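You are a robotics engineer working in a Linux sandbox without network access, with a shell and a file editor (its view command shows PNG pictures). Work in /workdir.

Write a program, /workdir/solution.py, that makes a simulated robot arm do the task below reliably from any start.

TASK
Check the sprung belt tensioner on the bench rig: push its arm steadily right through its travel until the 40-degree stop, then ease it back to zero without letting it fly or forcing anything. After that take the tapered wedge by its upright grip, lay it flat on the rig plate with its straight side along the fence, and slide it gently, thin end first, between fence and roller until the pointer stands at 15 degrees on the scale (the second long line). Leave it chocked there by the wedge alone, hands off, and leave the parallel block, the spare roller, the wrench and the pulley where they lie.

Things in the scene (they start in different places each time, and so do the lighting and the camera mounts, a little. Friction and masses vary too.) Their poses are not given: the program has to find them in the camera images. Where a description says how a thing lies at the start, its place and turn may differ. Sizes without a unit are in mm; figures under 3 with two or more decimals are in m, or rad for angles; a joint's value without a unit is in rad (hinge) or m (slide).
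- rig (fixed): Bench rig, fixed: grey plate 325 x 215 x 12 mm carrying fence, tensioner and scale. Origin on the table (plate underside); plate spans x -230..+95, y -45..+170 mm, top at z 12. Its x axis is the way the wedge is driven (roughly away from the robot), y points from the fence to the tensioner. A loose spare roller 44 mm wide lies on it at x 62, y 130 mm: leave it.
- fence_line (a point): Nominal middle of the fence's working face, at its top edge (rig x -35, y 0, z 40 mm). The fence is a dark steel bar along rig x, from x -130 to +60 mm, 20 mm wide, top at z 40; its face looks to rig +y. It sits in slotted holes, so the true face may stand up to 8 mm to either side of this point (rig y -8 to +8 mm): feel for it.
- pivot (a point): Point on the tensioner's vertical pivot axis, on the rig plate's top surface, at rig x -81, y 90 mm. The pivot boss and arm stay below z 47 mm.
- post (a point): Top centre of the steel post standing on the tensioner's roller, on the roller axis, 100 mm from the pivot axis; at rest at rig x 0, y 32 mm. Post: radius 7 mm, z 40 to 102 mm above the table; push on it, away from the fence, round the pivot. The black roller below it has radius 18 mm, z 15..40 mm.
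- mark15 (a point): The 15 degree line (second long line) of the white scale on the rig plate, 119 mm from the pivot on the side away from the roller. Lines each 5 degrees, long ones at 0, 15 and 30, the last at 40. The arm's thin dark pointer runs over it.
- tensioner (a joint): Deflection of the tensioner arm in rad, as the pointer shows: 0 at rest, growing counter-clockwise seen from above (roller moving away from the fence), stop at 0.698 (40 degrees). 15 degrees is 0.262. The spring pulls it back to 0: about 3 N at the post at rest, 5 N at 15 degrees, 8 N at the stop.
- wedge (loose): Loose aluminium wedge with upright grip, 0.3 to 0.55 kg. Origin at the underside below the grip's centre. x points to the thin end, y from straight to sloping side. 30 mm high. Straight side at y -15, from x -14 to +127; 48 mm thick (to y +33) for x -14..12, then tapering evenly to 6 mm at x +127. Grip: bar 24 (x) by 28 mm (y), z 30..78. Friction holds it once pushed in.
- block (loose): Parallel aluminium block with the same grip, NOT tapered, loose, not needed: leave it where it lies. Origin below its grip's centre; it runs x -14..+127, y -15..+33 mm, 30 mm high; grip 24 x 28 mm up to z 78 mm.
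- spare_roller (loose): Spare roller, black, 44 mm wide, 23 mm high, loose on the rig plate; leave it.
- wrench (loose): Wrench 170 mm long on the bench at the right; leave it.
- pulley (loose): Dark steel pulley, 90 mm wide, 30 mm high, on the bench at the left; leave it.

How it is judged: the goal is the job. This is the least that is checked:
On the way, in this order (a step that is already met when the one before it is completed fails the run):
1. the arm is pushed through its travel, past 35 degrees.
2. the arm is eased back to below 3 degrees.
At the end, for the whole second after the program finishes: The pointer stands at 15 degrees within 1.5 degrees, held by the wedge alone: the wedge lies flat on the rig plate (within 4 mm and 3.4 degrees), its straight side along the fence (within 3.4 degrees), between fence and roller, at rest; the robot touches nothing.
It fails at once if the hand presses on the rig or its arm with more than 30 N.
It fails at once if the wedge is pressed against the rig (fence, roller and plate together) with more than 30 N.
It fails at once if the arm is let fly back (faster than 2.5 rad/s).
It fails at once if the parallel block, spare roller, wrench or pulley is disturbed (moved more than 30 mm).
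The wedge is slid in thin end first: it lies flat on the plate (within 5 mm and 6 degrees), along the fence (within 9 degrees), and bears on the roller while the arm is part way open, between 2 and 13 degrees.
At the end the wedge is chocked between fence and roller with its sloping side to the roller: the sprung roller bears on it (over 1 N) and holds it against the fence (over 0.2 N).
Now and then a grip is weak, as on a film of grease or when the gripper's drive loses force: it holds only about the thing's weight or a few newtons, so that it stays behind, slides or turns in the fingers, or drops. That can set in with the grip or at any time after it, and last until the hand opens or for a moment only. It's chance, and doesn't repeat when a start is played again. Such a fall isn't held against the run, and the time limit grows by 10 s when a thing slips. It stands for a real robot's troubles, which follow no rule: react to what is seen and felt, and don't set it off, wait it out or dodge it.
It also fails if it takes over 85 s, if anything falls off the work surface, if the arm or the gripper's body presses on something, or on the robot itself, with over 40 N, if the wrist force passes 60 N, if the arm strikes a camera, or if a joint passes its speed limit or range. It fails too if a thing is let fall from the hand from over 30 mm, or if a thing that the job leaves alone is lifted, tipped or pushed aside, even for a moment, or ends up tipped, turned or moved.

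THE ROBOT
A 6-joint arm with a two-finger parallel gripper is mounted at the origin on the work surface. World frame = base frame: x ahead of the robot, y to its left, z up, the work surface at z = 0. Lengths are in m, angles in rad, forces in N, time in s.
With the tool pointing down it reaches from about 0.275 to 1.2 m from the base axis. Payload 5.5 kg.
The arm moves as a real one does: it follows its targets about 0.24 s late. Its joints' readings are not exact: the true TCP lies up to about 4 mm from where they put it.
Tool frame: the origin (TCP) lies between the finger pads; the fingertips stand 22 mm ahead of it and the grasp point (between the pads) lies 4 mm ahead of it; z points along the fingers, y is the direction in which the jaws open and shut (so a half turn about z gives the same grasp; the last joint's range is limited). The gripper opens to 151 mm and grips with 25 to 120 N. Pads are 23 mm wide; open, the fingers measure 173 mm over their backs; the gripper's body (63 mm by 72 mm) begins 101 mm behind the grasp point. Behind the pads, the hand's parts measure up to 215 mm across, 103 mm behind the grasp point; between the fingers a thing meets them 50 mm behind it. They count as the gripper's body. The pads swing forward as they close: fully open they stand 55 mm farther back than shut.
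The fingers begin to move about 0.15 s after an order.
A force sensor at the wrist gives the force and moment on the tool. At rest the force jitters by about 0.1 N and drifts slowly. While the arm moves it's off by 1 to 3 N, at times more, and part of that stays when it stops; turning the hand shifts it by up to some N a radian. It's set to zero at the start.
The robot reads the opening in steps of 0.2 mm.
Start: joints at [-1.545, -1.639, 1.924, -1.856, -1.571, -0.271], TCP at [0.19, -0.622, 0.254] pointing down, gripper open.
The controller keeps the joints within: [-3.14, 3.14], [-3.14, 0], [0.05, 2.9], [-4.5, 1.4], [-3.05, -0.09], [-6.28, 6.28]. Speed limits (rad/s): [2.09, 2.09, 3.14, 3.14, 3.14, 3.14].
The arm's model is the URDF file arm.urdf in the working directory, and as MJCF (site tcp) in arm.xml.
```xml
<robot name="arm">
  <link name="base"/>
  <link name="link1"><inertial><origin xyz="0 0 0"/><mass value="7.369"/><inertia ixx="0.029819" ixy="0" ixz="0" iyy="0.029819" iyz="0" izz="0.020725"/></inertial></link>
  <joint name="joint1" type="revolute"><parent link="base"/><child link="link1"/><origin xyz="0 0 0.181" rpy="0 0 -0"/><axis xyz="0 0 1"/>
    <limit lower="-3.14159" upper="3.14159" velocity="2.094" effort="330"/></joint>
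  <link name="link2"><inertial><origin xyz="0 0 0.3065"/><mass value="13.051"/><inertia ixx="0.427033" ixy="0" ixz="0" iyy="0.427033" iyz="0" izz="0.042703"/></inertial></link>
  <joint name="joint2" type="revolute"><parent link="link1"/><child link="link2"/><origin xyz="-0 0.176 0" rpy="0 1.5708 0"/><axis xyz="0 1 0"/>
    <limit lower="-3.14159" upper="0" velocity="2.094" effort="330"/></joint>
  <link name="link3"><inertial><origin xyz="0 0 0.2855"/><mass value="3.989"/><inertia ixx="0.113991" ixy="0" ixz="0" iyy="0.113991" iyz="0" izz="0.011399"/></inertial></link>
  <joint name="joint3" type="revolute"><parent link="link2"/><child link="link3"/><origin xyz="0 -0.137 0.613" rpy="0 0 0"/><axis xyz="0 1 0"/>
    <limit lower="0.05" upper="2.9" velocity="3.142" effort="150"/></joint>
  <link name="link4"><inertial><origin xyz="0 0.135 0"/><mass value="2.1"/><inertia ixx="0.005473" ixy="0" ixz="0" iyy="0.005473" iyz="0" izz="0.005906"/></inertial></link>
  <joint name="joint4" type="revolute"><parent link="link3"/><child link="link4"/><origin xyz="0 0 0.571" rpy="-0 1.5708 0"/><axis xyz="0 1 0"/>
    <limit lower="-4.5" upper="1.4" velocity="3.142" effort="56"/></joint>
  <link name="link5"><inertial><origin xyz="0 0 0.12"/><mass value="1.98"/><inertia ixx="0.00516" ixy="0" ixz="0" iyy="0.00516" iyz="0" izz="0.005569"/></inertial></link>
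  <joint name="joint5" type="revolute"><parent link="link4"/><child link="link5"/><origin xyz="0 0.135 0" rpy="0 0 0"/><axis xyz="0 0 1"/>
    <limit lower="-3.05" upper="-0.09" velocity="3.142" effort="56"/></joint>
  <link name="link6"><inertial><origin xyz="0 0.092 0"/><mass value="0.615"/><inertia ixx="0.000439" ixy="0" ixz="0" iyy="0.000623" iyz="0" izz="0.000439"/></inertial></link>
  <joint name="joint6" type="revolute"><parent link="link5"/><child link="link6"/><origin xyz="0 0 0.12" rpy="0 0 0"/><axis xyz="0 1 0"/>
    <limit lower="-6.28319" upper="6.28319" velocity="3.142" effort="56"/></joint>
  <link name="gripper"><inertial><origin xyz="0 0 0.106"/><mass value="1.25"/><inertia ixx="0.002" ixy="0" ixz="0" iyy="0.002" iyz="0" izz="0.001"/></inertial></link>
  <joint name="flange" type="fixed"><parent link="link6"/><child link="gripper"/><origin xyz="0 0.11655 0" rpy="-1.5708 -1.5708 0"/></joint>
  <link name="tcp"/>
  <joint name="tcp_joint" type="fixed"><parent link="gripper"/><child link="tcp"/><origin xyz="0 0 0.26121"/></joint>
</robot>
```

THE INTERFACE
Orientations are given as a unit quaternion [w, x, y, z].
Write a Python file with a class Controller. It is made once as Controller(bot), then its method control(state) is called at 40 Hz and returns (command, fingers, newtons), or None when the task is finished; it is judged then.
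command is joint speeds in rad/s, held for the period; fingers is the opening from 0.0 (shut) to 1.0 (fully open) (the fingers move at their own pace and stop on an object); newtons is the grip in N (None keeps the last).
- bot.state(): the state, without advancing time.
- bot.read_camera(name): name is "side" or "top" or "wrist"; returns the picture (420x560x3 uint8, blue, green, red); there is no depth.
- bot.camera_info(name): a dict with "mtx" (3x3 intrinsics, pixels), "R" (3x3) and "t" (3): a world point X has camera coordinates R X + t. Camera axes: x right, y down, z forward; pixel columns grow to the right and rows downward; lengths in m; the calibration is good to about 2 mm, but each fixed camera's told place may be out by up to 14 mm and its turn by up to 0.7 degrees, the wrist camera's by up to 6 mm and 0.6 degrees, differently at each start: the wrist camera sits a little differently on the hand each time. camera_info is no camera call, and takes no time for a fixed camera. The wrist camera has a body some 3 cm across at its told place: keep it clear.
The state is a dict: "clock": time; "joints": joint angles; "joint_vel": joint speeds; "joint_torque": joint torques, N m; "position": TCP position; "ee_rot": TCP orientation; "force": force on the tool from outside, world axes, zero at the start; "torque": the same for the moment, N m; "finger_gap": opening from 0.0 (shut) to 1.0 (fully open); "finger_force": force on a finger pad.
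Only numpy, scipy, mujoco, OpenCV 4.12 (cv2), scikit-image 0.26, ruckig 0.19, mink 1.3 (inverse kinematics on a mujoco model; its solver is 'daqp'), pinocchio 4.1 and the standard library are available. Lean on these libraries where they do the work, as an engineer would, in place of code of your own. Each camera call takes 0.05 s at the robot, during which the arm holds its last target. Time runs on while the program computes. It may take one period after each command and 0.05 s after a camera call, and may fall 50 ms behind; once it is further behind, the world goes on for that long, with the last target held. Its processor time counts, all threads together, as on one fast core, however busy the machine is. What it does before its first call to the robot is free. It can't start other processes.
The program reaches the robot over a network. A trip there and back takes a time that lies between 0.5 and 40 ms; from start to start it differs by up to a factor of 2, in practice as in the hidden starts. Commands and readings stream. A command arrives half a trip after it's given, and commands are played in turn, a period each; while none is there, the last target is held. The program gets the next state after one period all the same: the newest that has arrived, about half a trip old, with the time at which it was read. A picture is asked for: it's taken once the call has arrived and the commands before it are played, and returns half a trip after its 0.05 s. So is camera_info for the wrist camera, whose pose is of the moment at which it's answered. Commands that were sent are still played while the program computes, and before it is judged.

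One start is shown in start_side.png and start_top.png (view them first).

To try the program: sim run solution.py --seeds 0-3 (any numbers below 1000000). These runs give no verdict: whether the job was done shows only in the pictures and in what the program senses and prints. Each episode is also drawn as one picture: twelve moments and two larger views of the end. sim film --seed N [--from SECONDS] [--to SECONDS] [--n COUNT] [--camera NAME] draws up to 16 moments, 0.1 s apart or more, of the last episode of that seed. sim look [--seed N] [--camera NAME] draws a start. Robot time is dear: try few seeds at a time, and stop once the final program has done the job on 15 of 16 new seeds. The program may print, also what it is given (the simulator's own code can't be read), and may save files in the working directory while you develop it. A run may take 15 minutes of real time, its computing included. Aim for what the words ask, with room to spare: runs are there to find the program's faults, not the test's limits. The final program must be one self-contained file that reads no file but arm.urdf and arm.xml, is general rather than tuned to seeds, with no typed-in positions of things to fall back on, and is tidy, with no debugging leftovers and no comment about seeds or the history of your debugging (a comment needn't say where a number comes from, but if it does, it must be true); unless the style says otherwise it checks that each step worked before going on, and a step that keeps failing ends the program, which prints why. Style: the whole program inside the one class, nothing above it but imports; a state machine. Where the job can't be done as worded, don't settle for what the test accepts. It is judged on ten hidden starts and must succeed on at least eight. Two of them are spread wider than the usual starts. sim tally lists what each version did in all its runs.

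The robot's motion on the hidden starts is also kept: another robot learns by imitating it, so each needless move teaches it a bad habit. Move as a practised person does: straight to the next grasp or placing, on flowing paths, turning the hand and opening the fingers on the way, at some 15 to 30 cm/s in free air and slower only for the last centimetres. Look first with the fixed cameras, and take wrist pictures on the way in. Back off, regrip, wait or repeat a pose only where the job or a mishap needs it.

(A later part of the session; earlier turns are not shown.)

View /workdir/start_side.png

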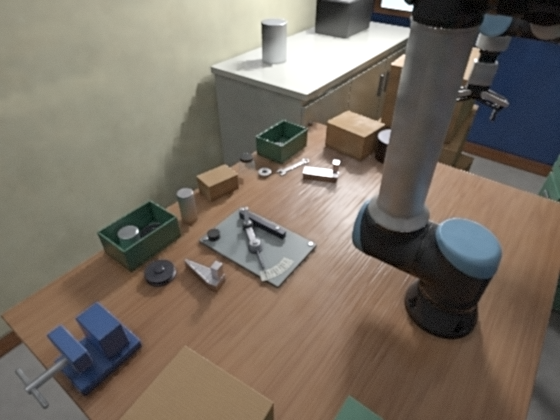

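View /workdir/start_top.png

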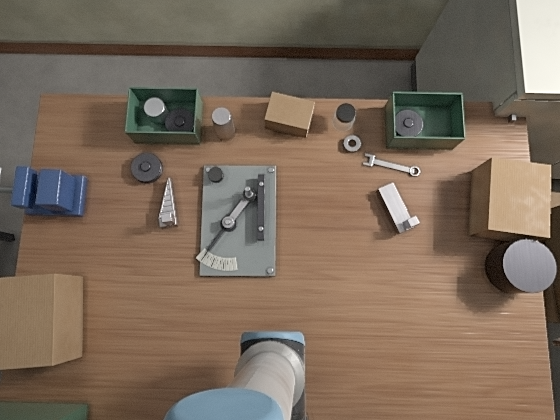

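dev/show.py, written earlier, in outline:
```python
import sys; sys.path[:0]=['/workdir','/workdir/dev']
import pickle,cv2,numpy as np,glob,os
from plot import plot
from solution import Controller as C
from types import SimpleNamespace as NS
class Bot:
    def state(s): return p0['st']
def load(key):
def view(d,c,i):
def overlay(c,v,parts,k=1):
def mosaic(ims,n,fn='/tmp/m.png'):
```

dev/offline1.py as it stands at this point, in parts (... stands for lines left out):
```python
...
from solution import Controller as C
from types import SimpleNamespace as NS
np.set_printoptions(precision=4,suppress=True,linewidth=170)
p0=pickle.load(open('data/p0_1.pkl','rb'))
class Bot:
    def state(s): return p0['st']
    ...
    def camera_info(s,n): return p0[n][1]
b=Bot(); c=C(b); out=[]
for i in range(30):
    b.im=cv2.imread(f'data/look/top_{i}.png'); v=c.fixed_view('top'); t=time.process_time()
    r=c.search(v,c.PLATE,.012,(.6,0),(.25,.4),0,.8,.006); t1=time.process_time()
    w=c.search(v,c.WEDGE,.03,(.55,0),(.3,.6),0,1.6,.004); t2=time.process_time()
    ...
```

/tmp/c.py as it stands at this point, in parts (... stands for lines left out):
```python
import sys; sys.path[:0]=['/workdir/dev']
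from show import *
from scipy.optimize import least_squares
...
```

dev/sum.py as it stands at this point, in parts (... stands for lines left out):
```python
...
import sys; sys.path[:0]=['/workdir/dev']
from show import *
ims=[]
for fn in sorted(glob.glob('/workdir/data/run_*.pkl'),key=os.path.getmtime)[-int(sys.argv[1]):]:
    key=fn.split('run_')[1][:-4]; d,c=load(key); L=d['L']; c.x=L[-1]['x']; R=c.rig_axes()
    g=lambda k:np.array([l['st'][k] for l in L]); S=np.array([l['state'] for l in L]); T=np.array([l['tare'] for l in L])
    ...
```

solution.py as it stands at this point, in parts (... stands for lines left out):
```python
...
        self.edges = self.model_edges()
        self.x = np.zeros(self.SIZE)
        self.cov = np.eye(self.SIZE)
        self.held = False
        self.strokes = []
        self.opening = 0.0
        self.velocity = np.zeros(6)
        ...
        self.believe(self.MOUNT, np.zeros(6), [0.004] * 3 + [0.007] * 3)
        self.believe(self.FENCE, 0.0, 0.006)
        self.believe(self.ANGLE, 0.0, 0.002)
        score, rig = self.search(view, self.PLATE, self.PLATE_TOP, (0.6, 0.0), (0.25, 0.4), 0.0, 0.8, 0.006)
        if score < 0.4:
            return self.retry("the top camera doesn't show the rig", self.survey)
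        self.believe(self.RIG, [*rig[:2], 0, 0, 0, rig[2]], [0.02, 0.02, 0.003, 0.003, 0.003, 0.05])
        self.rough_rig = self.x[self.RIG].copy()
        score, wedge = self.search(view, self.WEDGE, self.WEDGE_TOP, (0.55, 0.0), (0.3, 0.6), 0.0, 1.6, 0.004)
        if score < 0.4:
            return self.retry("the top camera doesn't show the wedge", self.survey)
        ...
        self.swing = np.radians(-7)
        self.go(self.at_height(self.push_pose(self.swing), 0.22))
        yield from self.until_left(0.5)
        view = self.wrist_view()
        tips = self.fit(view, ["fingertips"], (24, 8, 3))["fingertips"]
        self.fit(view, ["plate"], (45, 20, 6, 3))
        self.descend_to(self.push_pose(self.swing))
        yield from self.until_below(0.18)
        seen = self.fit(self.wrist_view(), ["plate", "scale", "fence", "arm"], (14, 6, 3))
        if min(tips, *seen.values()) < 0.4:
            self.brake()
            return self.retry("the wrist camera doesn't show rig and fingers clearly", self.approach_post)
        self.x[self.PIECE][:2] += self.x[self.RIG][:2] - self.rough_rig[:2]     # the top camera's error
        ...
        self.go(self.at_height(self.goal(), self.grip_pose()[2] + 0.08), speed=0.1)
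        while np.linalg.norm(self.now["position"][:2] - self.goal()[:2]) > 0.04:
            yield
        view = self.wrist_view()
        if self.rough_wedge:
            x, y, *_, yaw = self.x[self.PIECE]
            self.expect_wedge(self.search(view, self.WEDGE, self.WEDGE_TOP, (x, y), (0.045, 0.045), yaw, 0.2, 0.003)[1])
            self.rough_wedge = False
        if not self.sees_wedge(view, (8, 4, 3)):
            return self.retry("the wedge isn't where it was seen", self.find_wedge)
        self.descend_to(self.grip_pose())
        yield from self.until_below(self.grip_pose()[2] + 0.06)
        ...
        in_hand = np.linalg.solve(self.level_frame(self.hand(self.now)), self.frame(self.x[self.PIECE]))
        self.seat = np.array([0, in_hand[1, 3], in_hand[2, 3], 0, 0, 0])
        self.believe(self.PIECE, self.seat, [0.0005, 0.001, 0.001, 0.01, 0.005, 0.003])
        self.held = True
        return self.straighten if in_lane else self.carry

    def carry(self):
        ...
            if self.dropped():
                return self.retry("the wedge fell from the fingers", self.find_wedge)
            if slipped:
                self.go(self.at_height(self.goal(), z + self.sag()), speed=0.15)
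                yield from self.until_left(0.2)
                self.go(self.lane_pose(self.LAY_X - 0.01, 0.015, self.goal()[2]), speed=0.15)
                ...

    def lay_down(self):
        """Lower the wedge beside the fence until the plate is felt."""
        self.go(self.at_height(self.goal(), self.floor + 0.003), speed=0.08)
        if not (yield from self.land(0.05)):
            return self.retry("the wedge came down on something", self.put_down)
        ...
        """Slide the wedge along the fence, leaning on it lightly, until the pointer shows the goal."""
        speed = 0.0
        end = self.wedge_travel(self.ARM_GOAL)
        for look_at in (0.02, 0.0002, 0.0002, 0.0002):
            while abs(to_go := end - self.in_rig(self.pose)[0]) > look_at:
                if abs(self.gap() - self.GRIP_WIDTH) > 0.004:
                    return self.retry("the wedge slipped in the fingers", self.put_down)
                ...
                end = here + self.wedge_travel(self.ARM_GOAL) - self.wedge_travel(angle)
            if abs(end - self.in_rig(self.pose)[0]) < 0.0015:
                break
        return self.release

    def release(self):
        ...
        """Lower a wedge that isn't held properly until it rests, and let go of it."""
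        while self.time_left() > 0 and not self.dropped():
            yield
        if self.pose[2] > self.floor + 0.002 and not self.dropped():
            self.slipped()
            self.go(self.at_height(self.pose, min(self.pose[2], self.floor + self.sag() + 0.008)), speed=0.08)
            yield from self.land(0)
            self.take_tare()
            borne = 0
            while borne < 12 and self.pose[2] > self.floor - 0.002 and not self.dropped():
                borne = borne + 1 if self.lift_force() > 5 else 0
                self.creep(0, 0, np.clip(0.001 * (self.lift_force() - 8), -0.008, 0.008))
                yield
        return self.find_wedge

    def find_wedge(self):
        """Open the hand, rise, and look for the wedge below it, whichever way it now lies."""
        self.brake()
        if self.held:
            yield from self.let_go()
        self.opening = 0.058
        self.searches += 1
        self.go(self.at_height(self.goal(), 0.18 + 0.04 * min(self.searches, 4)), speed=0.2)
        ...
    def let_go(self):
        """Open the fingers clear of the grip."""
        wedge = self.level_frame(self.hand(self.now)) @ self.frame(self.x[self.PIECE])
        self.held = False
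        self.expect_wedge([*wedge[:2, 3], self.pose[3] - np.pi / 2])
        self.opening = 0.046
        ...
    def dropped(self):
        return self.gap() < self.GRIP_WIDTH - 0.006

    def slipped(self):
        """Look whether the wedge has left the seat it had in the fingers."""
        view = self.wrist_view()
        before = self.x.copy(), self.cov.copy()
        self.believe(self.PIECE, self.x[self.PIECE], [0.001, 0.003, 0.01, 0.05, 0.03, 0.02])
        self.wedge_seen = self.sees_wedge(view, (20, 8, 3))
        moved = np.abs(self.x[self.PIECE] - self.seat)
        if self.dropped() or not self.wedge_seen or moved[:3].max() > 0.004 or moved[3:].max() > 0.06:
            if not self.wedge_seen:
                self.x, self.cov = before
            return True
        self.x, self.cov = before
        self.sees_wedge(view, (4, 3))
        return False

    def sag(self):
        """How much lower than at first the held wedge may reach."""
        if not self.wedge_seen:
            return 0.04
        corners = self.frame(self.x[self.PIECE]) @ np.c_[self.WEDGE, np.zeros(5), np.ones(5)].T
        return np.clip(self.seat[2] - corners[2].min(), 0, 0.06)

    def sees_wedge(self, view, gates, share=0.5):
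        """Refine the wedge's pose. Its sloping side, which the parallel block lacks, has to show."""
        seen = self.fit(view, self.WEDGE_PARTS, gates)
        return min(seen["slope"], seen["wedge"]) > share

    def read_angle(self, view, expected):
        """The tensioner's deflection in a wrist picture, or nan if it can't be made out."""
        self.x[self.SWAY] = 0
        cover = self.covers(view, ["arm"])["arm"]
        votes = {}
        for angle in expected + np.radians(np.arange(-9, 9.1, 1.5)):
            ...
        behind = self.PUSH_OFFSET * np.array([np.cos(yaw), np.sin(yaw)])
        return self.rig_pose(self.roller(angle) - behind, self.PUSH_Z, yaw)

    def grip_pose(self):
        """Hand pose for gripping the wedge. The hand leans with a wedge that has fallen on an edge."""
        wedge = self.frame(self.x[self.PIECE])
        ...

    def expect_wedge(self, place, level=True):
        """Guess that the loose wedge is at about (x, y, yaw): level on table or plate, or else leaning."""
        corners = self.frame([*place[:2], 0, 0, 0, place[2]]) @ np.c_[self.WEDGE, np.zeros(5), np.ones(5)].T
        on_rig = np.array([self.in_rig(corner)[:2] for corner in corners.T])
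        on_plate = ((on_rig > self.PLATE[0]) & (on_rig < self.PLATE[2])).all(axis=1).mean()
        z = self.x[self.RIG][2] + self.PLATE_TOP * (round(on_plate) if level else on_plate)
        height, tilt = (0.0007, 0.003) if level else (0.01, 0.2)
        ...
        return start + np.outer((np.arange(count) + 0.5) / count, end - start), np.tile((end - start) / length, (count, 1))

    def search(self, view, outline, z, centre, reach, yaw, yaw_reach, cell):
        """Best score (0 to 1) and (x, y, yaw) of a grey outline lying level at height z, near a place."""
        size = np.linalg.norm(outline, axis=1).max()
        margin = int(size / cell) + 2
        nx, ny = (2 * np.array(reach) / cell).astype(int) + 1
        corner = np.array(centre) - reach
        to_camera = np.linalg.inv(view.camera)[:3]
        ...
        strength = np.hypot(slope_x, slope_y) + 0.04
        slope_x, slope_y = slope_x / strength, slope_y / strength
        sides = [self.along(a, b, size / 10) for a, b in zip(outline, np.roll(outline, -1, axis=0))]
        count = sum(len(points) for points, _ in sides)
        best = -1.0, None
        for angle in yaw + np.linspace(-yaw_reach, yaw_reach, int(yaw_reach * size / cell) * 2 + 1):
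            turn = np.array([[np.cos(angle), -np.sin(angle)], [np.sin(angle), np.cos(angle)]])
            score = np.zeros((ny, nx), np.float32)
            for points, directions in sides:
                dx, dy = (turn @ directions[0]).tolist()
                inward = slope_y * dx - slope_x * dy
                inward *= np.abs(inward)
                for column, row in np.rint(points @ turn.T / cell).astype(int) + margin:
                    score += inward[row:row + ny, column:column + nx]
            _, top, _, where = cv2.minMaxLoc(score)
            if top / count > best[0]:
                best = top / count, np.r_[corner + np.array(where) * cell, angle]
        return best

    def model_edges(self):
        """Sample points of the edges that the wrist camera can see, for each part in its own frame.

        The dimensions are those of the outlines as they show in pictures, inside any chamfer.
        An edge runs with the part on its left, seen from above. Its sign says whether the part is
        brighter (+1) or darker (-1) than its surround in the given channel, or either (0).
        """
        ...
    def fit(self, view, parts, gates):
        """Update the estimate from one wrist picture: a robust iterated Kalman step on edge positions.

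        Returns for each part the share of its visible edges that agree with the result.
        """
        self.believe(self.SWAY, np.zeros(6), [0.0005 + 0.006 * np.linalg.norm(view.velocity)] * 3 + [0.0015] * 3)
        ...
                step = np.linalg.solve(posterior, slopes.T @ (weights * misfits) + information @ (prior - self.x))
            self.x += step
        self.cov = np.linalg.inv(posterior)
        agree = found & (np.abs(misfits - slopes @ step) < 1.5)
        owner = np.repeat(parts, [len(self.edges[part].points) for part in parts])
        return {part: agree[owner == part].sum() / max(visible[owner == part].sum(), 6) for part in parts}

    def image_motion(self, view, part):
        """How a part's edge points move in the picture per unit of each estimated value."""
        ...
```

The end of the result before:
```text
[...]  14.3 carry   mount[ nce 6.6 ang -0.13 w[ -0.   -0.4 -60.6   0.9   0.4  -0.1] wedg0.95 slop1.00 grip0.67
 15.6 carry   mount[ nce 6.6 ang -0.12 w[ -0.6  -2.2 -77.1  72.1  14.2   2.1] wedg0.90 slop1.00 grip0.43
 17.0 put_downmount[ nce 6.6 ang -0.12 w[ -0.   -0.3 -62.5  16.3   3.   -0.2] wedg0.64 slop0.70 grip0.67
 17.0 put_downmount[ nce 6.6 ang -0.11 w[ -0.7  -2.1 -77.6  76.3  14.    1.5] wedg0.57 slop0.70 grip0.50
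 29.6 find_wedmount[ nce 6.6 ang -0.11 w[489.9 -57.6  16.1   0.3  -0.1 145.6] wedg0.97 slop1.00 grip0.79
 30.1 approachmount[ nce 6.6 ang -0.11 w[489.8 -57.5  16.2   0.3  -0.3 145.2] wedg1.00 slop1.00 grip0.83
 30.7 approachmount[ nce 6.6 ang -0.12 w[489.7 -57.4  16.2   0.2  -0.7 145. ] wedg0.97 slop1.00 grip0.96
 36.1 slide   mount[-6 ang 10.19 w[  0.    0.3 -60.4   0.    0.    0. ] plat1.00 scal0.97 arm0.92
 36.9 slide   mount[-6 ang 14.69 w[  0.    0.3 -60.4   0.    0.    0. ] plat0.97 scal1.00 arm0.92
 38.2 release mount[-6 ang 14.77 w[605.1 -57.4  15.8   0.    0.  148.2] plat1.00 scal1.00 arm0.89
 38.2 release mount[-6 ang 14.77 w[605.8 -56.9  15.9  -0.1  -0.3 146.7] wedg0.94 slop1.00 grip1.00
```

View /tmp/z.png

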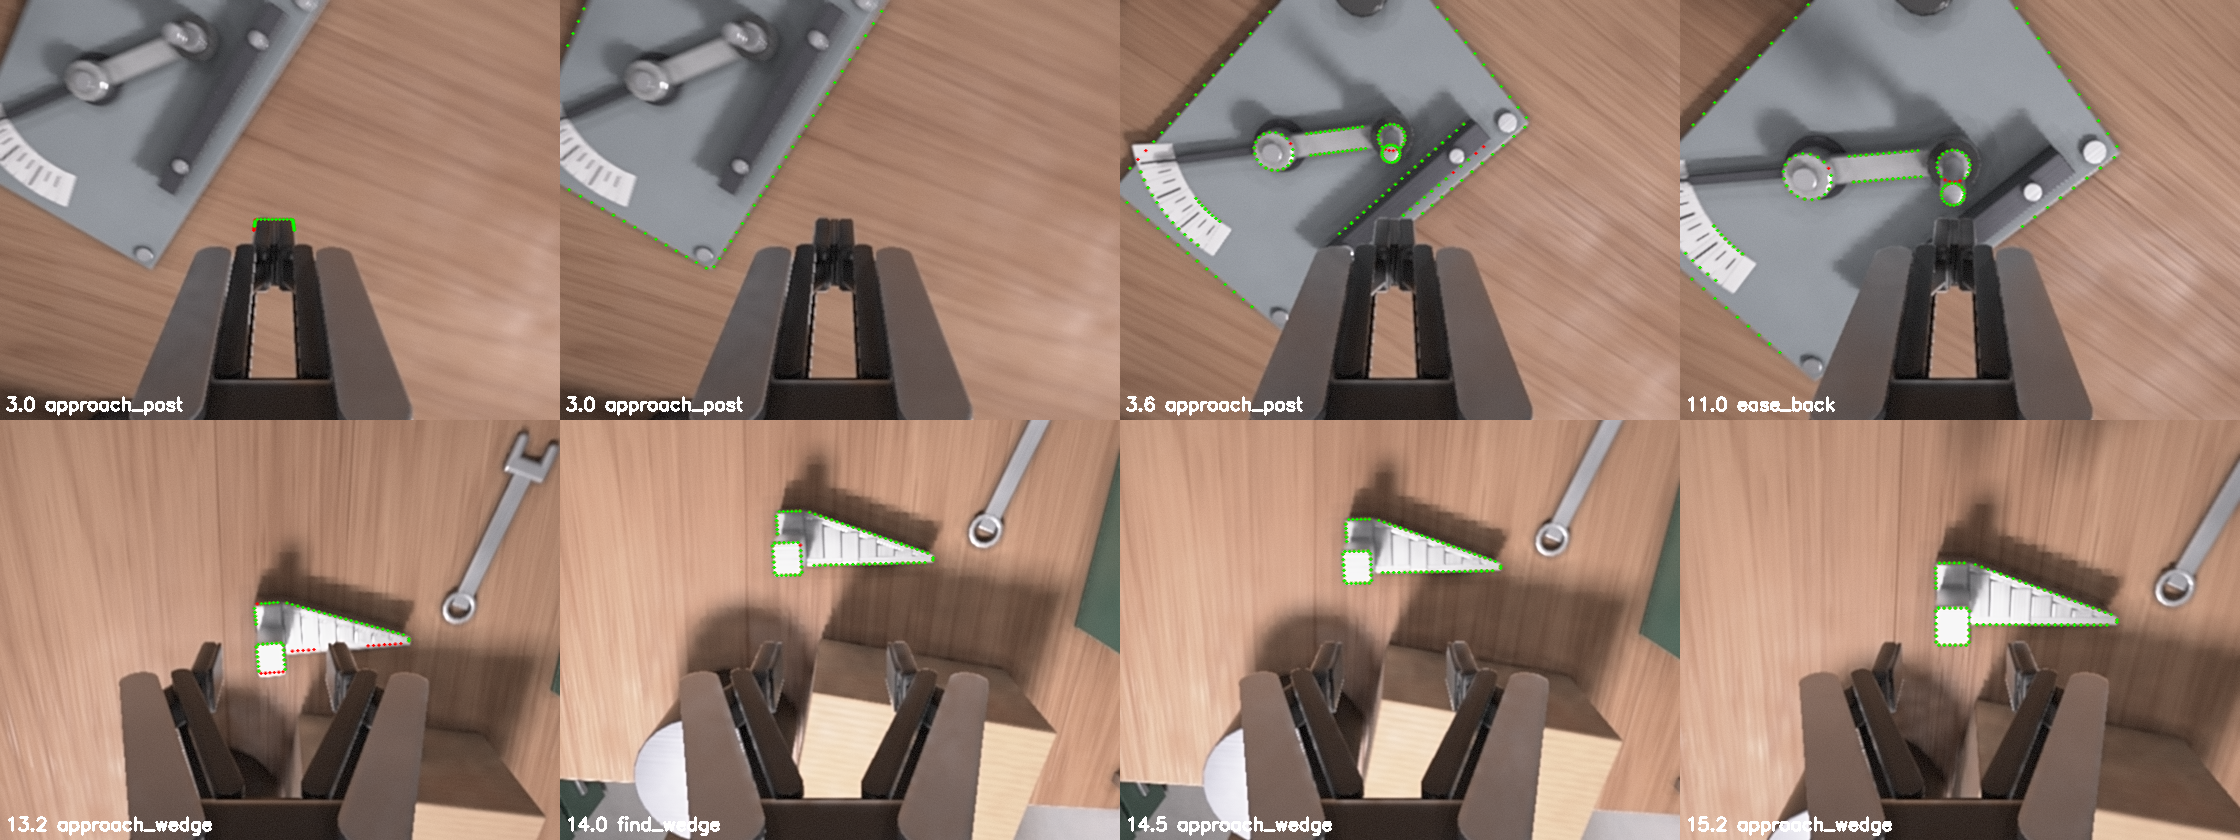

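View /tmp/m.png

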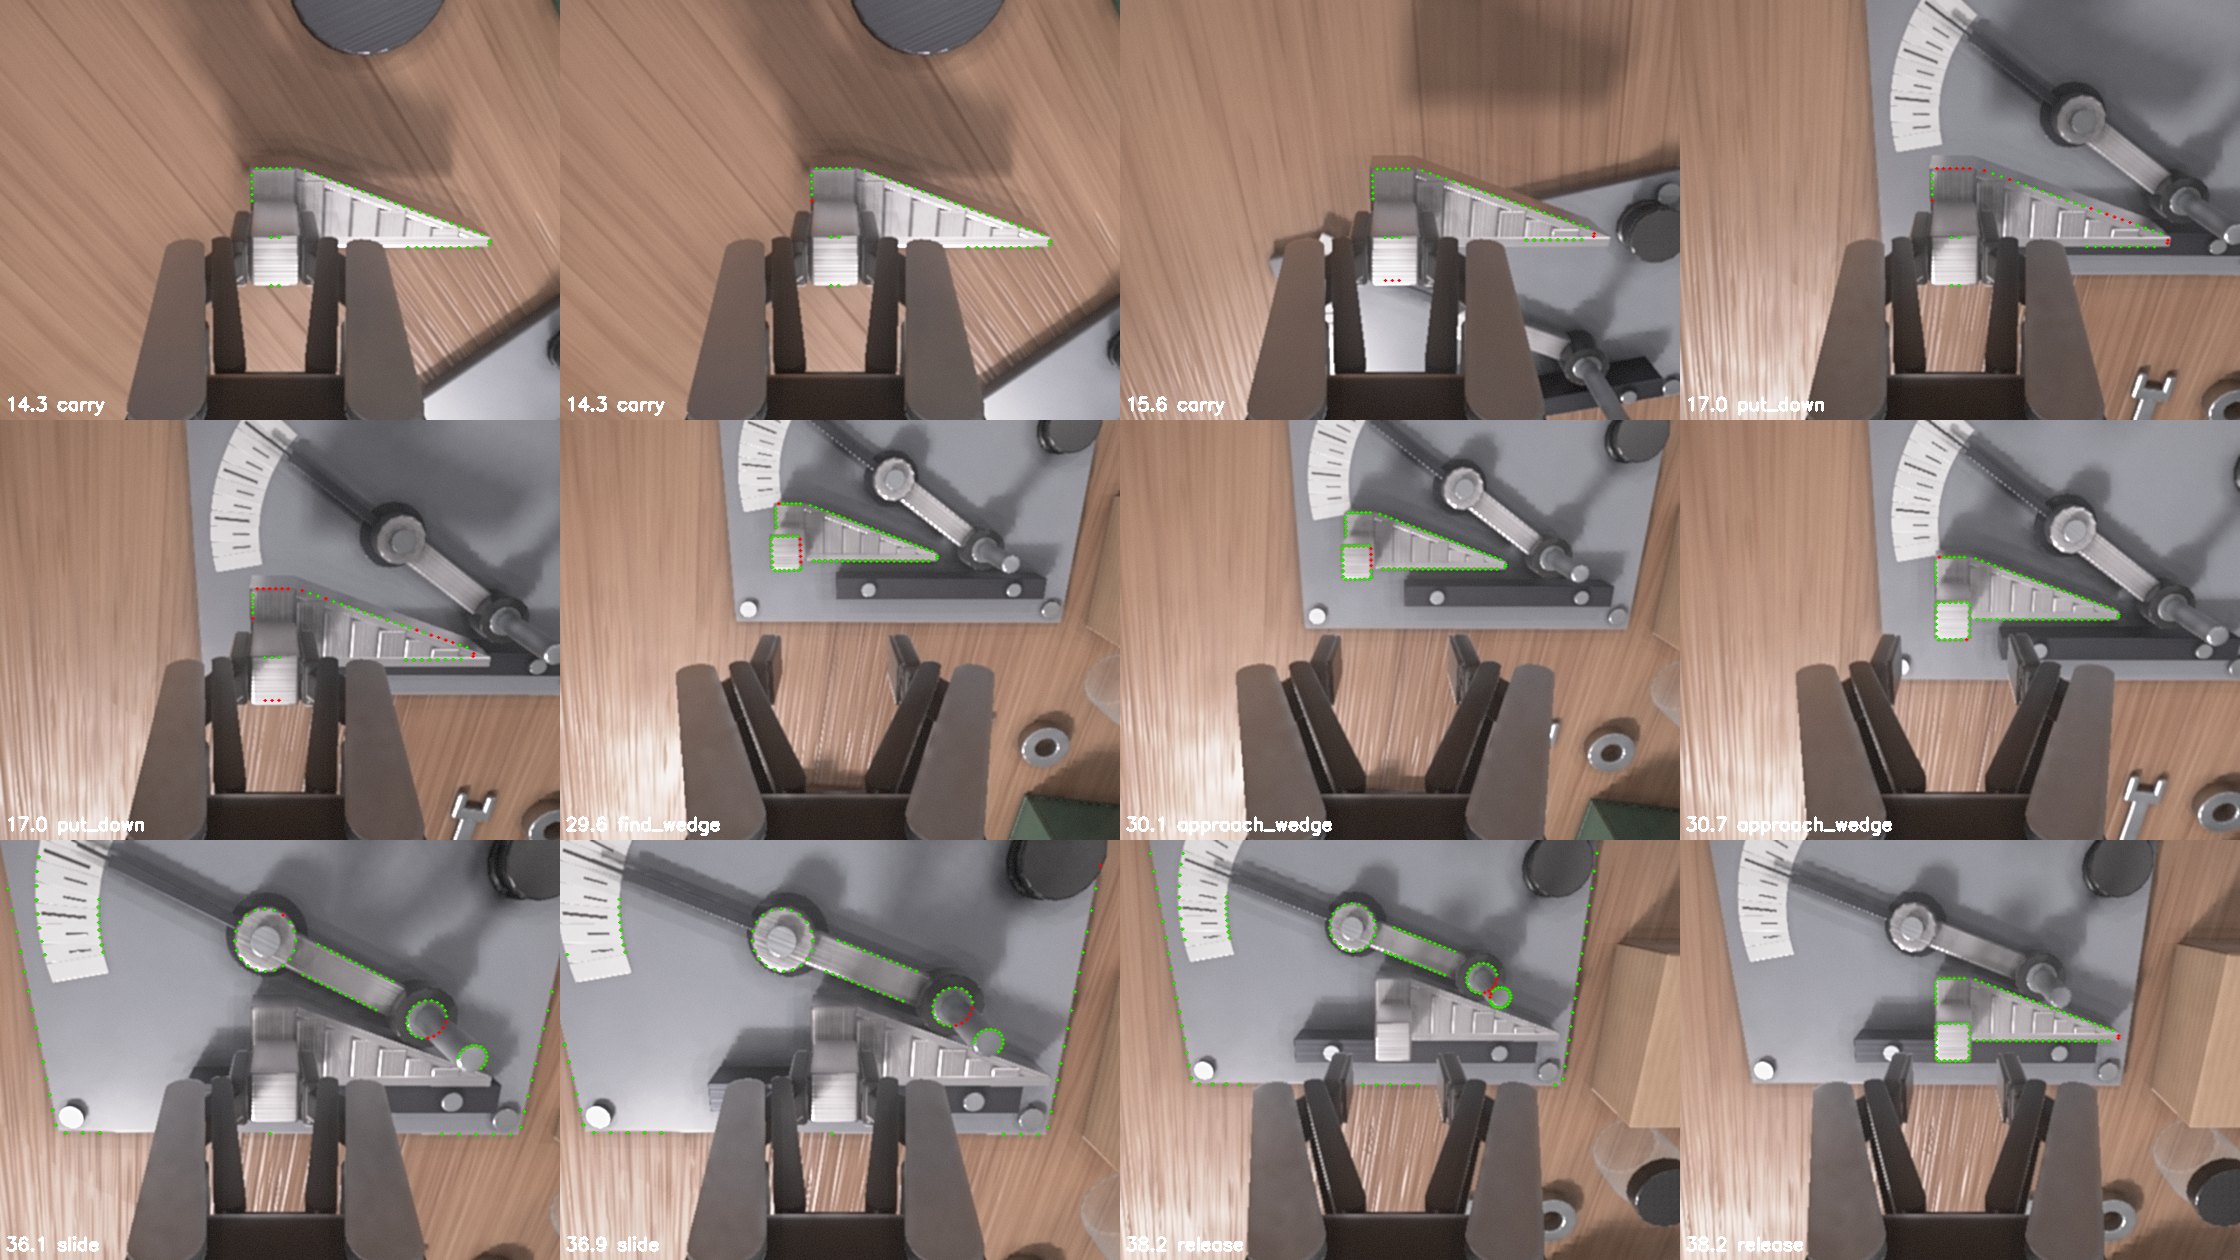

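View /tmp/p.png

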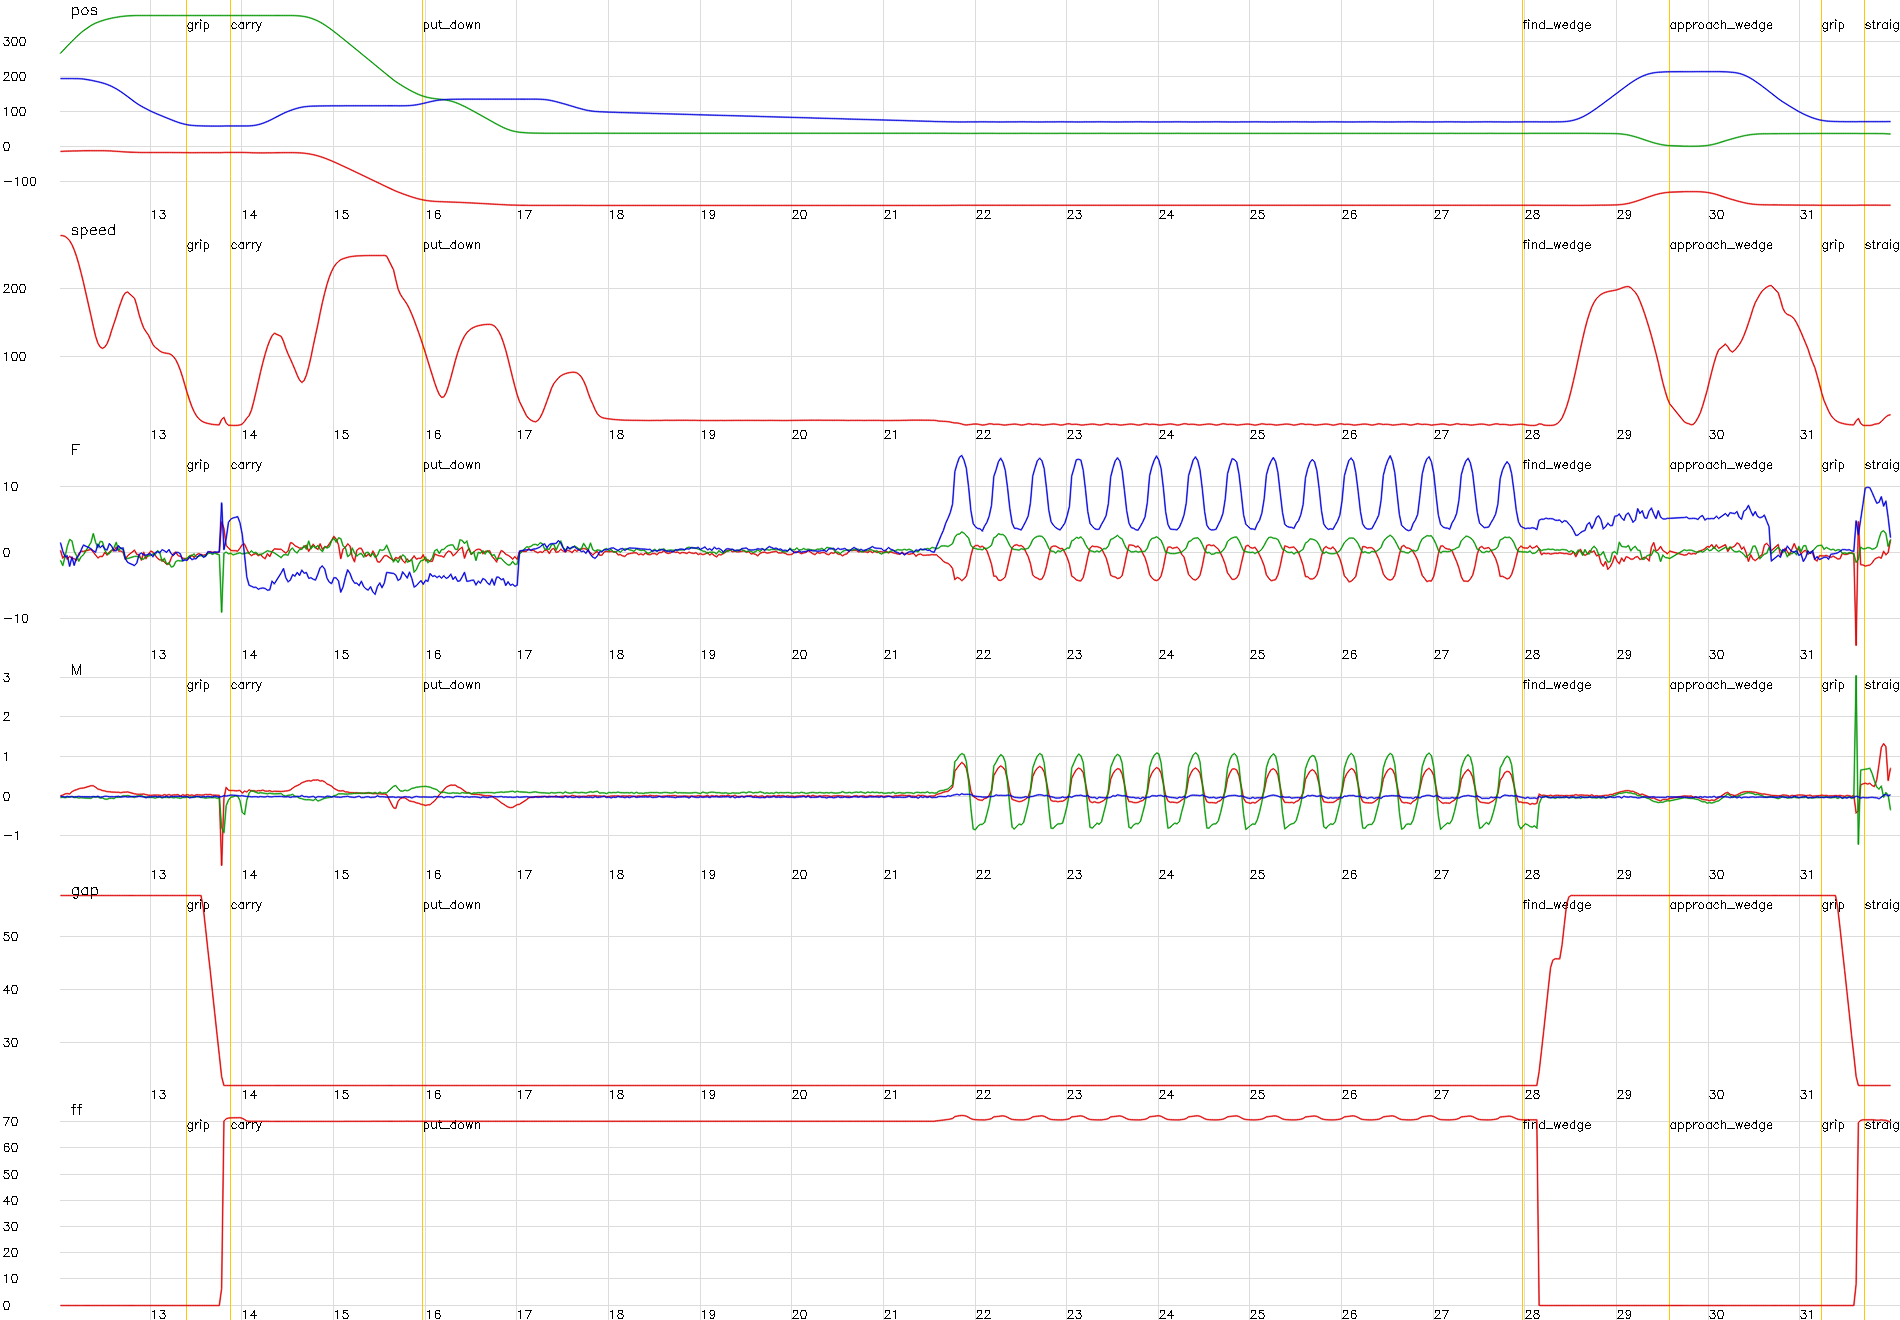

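```bash
cd /workdir; python3 - <<'E'
s=open('solution.py').read()
def rep(a,b):
    global s
    assert s.count(a)==1,(a,s.count(a)); s=s.replace(a,b)
def between(a,b,new):
    global s
    i=s.index(a); j=s.index(b,i); s=s[:i]+new+s[j:]
between('    def slipped(self)','    def read_angle','''    def slipped(self):
        """Look whether the wedge has left its seat in the fingers, and by how much it hangs lower."""
        view = self.wrist_view()
        before = self.x, self.cov
        fits = []
        for deviation, gates in (([0.0007, 0.0015, 0.002, 0.015, 0.01, 0.005], (4, 3)),
                                 ([0.001, 0.003, 0.01, 0.08, 0.04, 0.02], (10, 5, 3)),
                                 ([0.001, 0.003, 0.02, 0.08, 0.04, 0.02], (24, 10, 5, 3))):
            self.x, self.cov = before[0].copy(), before[1].copy()
            self.believe(self.PIECE, self.seat, deviation)
            share = self.fit(view, self.WEDGE_PARTS, gates)["all"]
            fits.append((share if fits else share + 0.15, self.x[self.PIECE]))      # no slip is the likelier
            if share > 0.75:
                break
        self.x, self.cov = before
        share, place = max(fits, key=lambda fit: fit[0])
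        self.sag = np.clip(self.seat[2] - self.corners(place)[:, 2].min(), 0, 0.05) if share > 0.55 else 0.04
        moved = np.abs(place - self.seat)
        if self.dropped() or share <= 0.55 or moved[:3].max() > 0.004 or moved[3:].max() > 0.06:
            return True
        if self.fresh_grip:                         # the jaws square the wedge, which shows the camera's roll
            self.fit(view, self.WEDGE_PARTS, (3,))
            self.fresh_grip = False
        return False

    def sees_wedge(self, view, gates, share=0.55):
        """Refine the wedge's pose. Its sloping side, which the parallel block lacks, has to show."""
        seen = self.fit(view, self.WEDGE_PARTS, gates)
        return seen["all"] > share and seen["slope"] > 0.4

''')
rep("z + self.sag())","z + self.sag)")
rep("        self.held = True\n","        self.held = self.fresh_grip = True\n")
rep("self.floor + 0.003), speed=0.08)","self.floor + 0.002 + max(self.sag, 0.001)), speed=0.08)")
between('        if self.pose[2] > self.floor + 0.002 and not','    def find_wedge','''        if self.pose[2] > self.floor + 0.002 and not self.dropped():
            self.slipped()
            self.go(self.at_height(self.pose, min(self.pose[2], self.floor + self.sag + 0.006)), speed=0.08)
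            if (yield from self.land(0)):
                self.take_tare()
                while self.lift_force() < 3.5 and self.pose[2] > self.floor - 0.002 and not self.dropped():
                    self.creep(0, 0, -0.007)
                    yield
                self.halt()
        if self.dropped():
            return self.find_wedge
        yield from self.let_go()
        self.go(self.at_height(self.pose, self.floor + 0.08), speed=0.15)
        yield from self.until_left(0)
        self.rough_wedge = True
        return self.approach_wedge

''')
between("            x, y, *_, yaw = self.x[self.PIECE]","            self.rough_wedge = False",'''            x, y, z, _, _, yaw = self.x[self.PIECE]
            _, place = self.search(view, self.WEDGE, z + self.WEDGE_TOP, (x, y), (0.045, 0.045), yaw, 0.2, 0.003)
            self.expect_wedge(place)
''')
rep('''        corners = self.frame([*place[:2], 0, 0, 0, place[2]]) @ np.c_[self.WEDGE, np.zeros(5), np.ones(5)].T
        on_rig = np.array([self.in_rig(corner)[:2] for corner in corners.T])
''','''        on_rig = np.array([self.in_rig(corner)[:2] for corner in self.corners([*place[:2], 0, 0, 0, place[2]])])
''')
rep('''    def grip_pose(self):''','''    def corners(self, place):
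        """The corners of the wedge's underside."""
        return (np.c_[self.WEDGE, np.zeros(5), np.ones(5)] @ self.frame(place).T)[:, :3]

    def grip_pose(self):''')
rep('''        agree = found & (np.abs(misfits - slopes @ step) < 1.5)
''','''        blur = 0 if self.held and parts == self.WEDGE_PARTS else 8 * np.linalg.norm(view.velocity[:2])
        agree = found & (np.abs(misfits - slopes @ step) < 1.5 + blur)
''')
rep('''        return {part: agree[owner == part].sum() / max(visible[owner == part].sum(), 6) for part in parts}
''','''        seen = {part: agree[owner == part].sum() / max(visible[owner == part].sum(), 6) for part in parts}
        return {**seen, "all": agree.sum() / max(visible.sum(), 6)}
''')
rep("Returns for each part the share","Returns for each part, and for \"all\", the share")
between('        for look_at in (0.02','            while abs(to_go','        for look_at in (0.02, 0.005, 0):\n')
rep('> look_at:','> look_at + 1e-6:')
rep('''            view = self.wrist_view()
            here = self.in_rig(view.hand[:3, 3])[0]
            angle = self.read_angle(view, self.angle_at(here))
            if angle > np.radians(2):
                end = here + self.wedge_travel(self.ARM_GOAL) - self.wedge_travel(angle)
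            if abs(end - self.in_rig(self.pose)[0]) < 0.0015:
                break
''','''            if look_at:
                view = self.wrist_view()
                here = self.in_rig(view.hand[:3, 3])[0]
                angle = self.read_angle(view, self.angle_at(here))
                if angle > np.radians(2):
                    end = here + self.wedge_travel(self.ARM_GOAL) - self.wedge_travel(angle)
        while abs(end - self.in_rig(self.now["position"])[0]) > 0.001 and speed > 0:
            speed -= 0.01 * self.DT
            yield
''')
between('        while abs(end - self.in_rig(self.now["position"])','        return self.release','''        for _ in range(4):                          # the arm catches up
            self.creep(0, *self.comply())
            yield
''')
rep('''        tips = self.fit(view, ["fingertips"], (24, 8, 3))["fingertips"]
''','''        self.tips_seen = self.tips_seen or self.fit(view, ["fingertips"], (24, 8, 3))["all"] > 0.6
''')
rep("if min(tips, *seen.values()) < 0.4:","if not self.tips_seen or min(seen.values()) < 0.4:")
rep("        self.held = False\n        self.strokes","        self.held = self.tips_seen = False\n        self.strokes")
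between("        count = sum(len(points) for points, _ in sides)","    def model_edges",'''        count = sum(len(points) for points, _ in sides)
        best = -1.0, None
        for angle in yaw + np.linspace(-yaw_reach, yaw_reach, int(yaw_reach * size / cell) * 2 + 1):
            turn = np.array([[np.cos(angle), -np.sin(angle)], [np.sin(angle), np.cos(angle)]])
            total, weakest = 0, 1
            for points, directions in sides:
                dx, dy = (turn @ directions[0]).tolist()
                inward = slope_y * dx - slope_x * dy
                inward *= np.abs(inward)
                support = np.zeros((ny, nx), np.float32)
                for column, row in np.rint(points @ turn.T / cell).astype(int) + margin:
                    support += inward[row:row + ny, column:column + nx]
                total += support
                if len(points) > 5:
                    weakest = np.minimum(weakest, support / len(points))
            _, score, _, where = cv2.minMaxLoc((total / count + weakest) / 2)
            if score > best[0]:
                best = score, np.r_[corner + np.array(where) * cell, angle]
        return best

''')
rep('''lying level at height z, near a place."""''','''lying level at height z, near a place.

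        Half the score comes from the outline's weakest long side, so that the block can't pass for the wedge.
        """''')
rep("(0.6, 0.0), (0.25, 0.4), 0.0, 0.8, 0.006","*self.WORKSPACE, 0.0, 0.9, 0.007")
rep("(0.55, 0.0), (0.3, 0.6), 0.0, 1.6, 0.004","*self.WORKSPACE, 0.0, 1.6, 0.004")
rep("    TRIES = 4 ","    WORKSPACE = (0.55, 0.0), (0.33, 0.6)        # centre and half size of the area that is searched\n    TRIES = 4 ")
open('solution.py','w').write(s)
E
cat > dev/offline1.py <<'E'
import sys; sys.path[:0]=['.','dev']
import pickle,time,cv2,numpy as np
from solution import Controller as C
np.set_printoptions(precision=3,suppress=True,linewidth=170)
p0=pickle.load(open('data/p0_1.pkl','rb'))
class Bot:
    def state(s): return p0['st']
    def read_camera(s,n): return s.im
    def camera_info(s,n): return p0[n][1]
b=Bot(); c=C(b); out=[]
for i in range(30):
    b.im=cv2.imread(f'data/look/top_{i}.png'); v=c.fixed_view('top'); t=time.process_time()
    r=c.search(v,c.PLATE,.012,*c.WORKSPACE,0,.9,.007); t1=time.process_time()
    w=c.search(v,c.WEDGE,.03,*c.WORKSPACE,0,1.6,.004); t2=time.process_time()
    s=np.sign(w[1][1]-r[1][1]); o=c.search(v,c.WEDGE,.03,(.55,w[1][1]-s*.6),(.33,.5),0,1.6,.004)
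    print(i,round(r[0],2),r[1],round(w[0],2),w[1],round(o[0],2),o[1],round(t1-t,2),round(t2-t1,2))
E
python3 dev/offline1.py
cat > /tmp/c.py <<'E'
import sys; sys.path[:0]=['/workdir/dev']
from show import *
for fn in sorted(glob.glob('/workdir/data/run_*.pkl'),key=os.path.getmtime)[-8:]:
    key=fn.split('run_')[1][:-4]; d,c=load(key); done=set(); o=key; first=True
    for f in d['F']:
        if not(f['held'] and 'wedge' in f['parts']) or f['v'] in done: continue
        done.add(f['v']); v=view(d,c,f['v']); c.held=True; c.now=dict(finger_gap=.146)
        if first: c.x=f['x0'].copy(); c.cov=f['c0'].copy(); c.seat=c.x[c.PIECE].copy(); c.believe(c.PIECE,c.seat,[0.0005, 0.001, 0.001, 0.01, 0.005, 0.003]); c.fresh_grip=True; first=False
        c.wrist_view=lambda:v; sh=[]; fit=C.fit
        c.fit=lambda *a:(lambda r:(sh.append(round(float(r['all']),2)),r)[1])(fit(c,*a))
        o+=f' | {c.slipped()} {sh} sag {c.sag*1e3:.1f}'
    print(o)
E
python3 /tmp/c.py
```

```text
0 0.74 [ 0.577 -0.068 -0.25 ] 0.76 [ 0.476  0.396 -0.251] 0.54 [ 0.744 -0.26  -1.6  ] 0.08 0.22
1 0.73 [0.64  0.072 0.25 ] 0.65 [ 0.548 -0.416 -0.22 ] 0.58 [ 0.74  -0.26  -1.537] 0.1 0.26
2 0.74 [ 0.598 -0.019 -0.225] 0.75 [ 0.6    0.32  -0.188] 0.52 [ 0.716 -0.264 -1.537] 0.09 0.25
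3 0.69 [ 0.661 -0.131  0.025] 0.73 [ 0.552  0.412 -0.251] 0.48 [0.84  0.204 1.569] 0.1 0.21
4 0.71 [ 0.633 -0.033 -0.35 ] 0.6 [ 0.512 -0.364 -0.094] 0.47 [0.86  0.38  0.094] 0.1 0.24
5 0.72 [ 0.626 -0.075 -0.125] 0.72 [ 0.58   0.272 -0.408] 0.51 [ 0.272 -0.728 -1.443] 0.08 0.16
6 0.72 [ 0.598 -0.047 -0.075] 0.75 [0.5   0.288 0.345] 0.56 [ 0.7   -0.42   1.506] 0.12 0.29
7 0.7 [ 0.626  0.079 -0.25 ] 0.64 [ 0.388 -0.46  -0.533] 0.46 [0.88  0.376 0.157] 0.08 0.17
8 0.7 [ 0.689 -0.089  0.1  ] 0.75 [ 0.468  0.264 -0.565] 0.58 [ 0.232 -0.76  -1.443] 0.08 0.21
9 0.73 [ 0.661 -0.075  0.15 ] 0.76 [ 0.58   0.284 -0.596] 0.54 [ 0.696 -0.228 -1.38 ] 0.11 0.31
10 0.73 [ 0.703 -0.159 -0.225] 0.67 [ 0.48  -0.292 -0.251] 0.45 [0.872 0.428 0.188] 0.13 0.3
11 0.75 [ 0.521  0.03  -0.25 ] 0.69 [ 0.508 -0.468  0.063] 0.49 [0.804 0.216 1.6  ] 0.1 0.17
12 0.74 [ 0.689 -0.012 -0.2  ] 0.72 [ 0.456 -0.24   0.22 ] 0.47 [ 0.804  0.404 -1.286] 0.06 0.28
13 0.71 [ 0.703  0.002 -0.125] 0.69 [ 0.46  -0.328  0.502] 0.51 [ 0.708 -0.228 -1.475] 0.09 0.24
14 0.72 [ 0.668 -0.061  0.15 ] 0.65 [ 0.56  -0.376 -0.345] 0.47 [0.844 0.244 1.6  ] 0.09 0.27
15 0.72 [ 0.605 -0.005 -0.25 ] 0.62 [ 0.644 -0.304  0.565] 0.46 [0.828 0.3   1.569] 0.14 0.33
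16 0.76 [ 0.584 -0.026 -0.2  ] 0.68 [ 0.348 -0.36   0.063] 0.56 [ 0.656 -0.26  -1.6  ] 0.08 0.23
17 0.66 [ 0.612 -0.18  -0.125] 0.63 [ 0.54  -0.32   0.376] 0.39 [0.852 0.408 0.188] 0.1 0.27
18 0.73 [ 0.605  0.051 -0.25 ] 0.63 [ 0.544 -0.368  0.22 ] 0.46 [ 0.828  0.368 -1.349] 0.12 0.32
19 0.73 [ 0.64   0.023 -0.25 ] 0.71 [ 0.496 -0.224  0.031] 0.44 [0.804 0.24  1.569] 0.08 0.27
20 0.71 [0.647 0.009 0.025] 0.73 [ 0.58   0.38  -0.188] 0.54 [ 0.272 -0.72  -1.475] 0.09 0.2
21 0.72 [ 0.626 -0.152 -0.025] 0.64 [ 0.504 -0.268  0.157] 0.45 [ 0.56   0.716 -1.537] 0.08 0.26
22 0.68 [ 0.675 -0.089  0.025] 0.68 [ 0.448 -0.292 -0.314] 0.51 [0.864 0.396 0.157] 0.09 0.21
23 0.73 [ 0.724 -0.096 -0.225] 0.66 [ 0.64  -0.256 -0.251] 0.43 [ 0.86   0.42  -1.569] 0.09 0.21
24 0.74 [ 0.626 -0.124 -0.025] 0.78 [0.568 0.284 0.157] 0.54 [ 0.728 -0.292 -1.6  ] 0.09 0.22
25 0.7 [ 0.682 -0.215 -0.05 ] 0.73 [0.532 0.384 0.471] 0.53 [ 0.728 -0.308 -1.412] 0.09 0.21
26 0.72 [ 0.654 -0.047  0.075] 0.63 [ 0.468 -0.34  -0.314] 0.5 [ 0.712 -0.24  -1.506] 0.09 0.23
27 0.73 [ 0.633 -0.117 -0.125] 0.65 [ 0.596 -0.328 -0.408] 0.53 [ 0.724 -0.228 -1.38 ] 0.1 0.23
28 0.75 [ 0.619  0.086 -0.25 ] 0.68 [ 0.504 -0.42   0.471] 0.53 [ 0.68  -0.3   -1.506] 0.1 0.23
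29 0.74 [ 0.619 -0.04  -0.1  ] 0.69 [ 0.444 -0.356  0.439] 0.49 [ 0.824  0.42  -1.537] 0.08 0.2
0.596_-0.052 | False [0.96, 0.96] sag 0.0 | False [1.0] sag 0.5 | False [0.86] sag 0.3
0.608_-0.076 | False [1.0, 1.0] sag 0.5 | False [1.0] sag 1.3 | False [0.83] sag 0.2
0.686_-0.100 | False [0.96, 0.96] sag 0.0 | False [1.0] sag 0.4 | False [0.82] sag 0.8
0.608_0.104 | False [0.98, 0.98] sag 0.0 | False [1.0] sag 0.4 | False [0.84] sag 0.6
0.680_-0.154 | False [0.9, 0.92] sag 0.0 | False [1.0] sag 0.3 | False [1.0] sag 1.0
0.686_0.002 | False [0.96, 0.86] sag 0.2 | False [0.88] sag 0.1 | False [0.96] sag 0.3
0.500_0.056 | False [0.94, 0.92] sag 0.7 | False [0.96] sag 1.2 | False [0.92] sag 1.2
0.668_-0.064 | False [0.98, 0.98] sag 0.5 | False [0.98] sag 1.3 | False [0.71, 0.73, 0.73] sag 0.7
```

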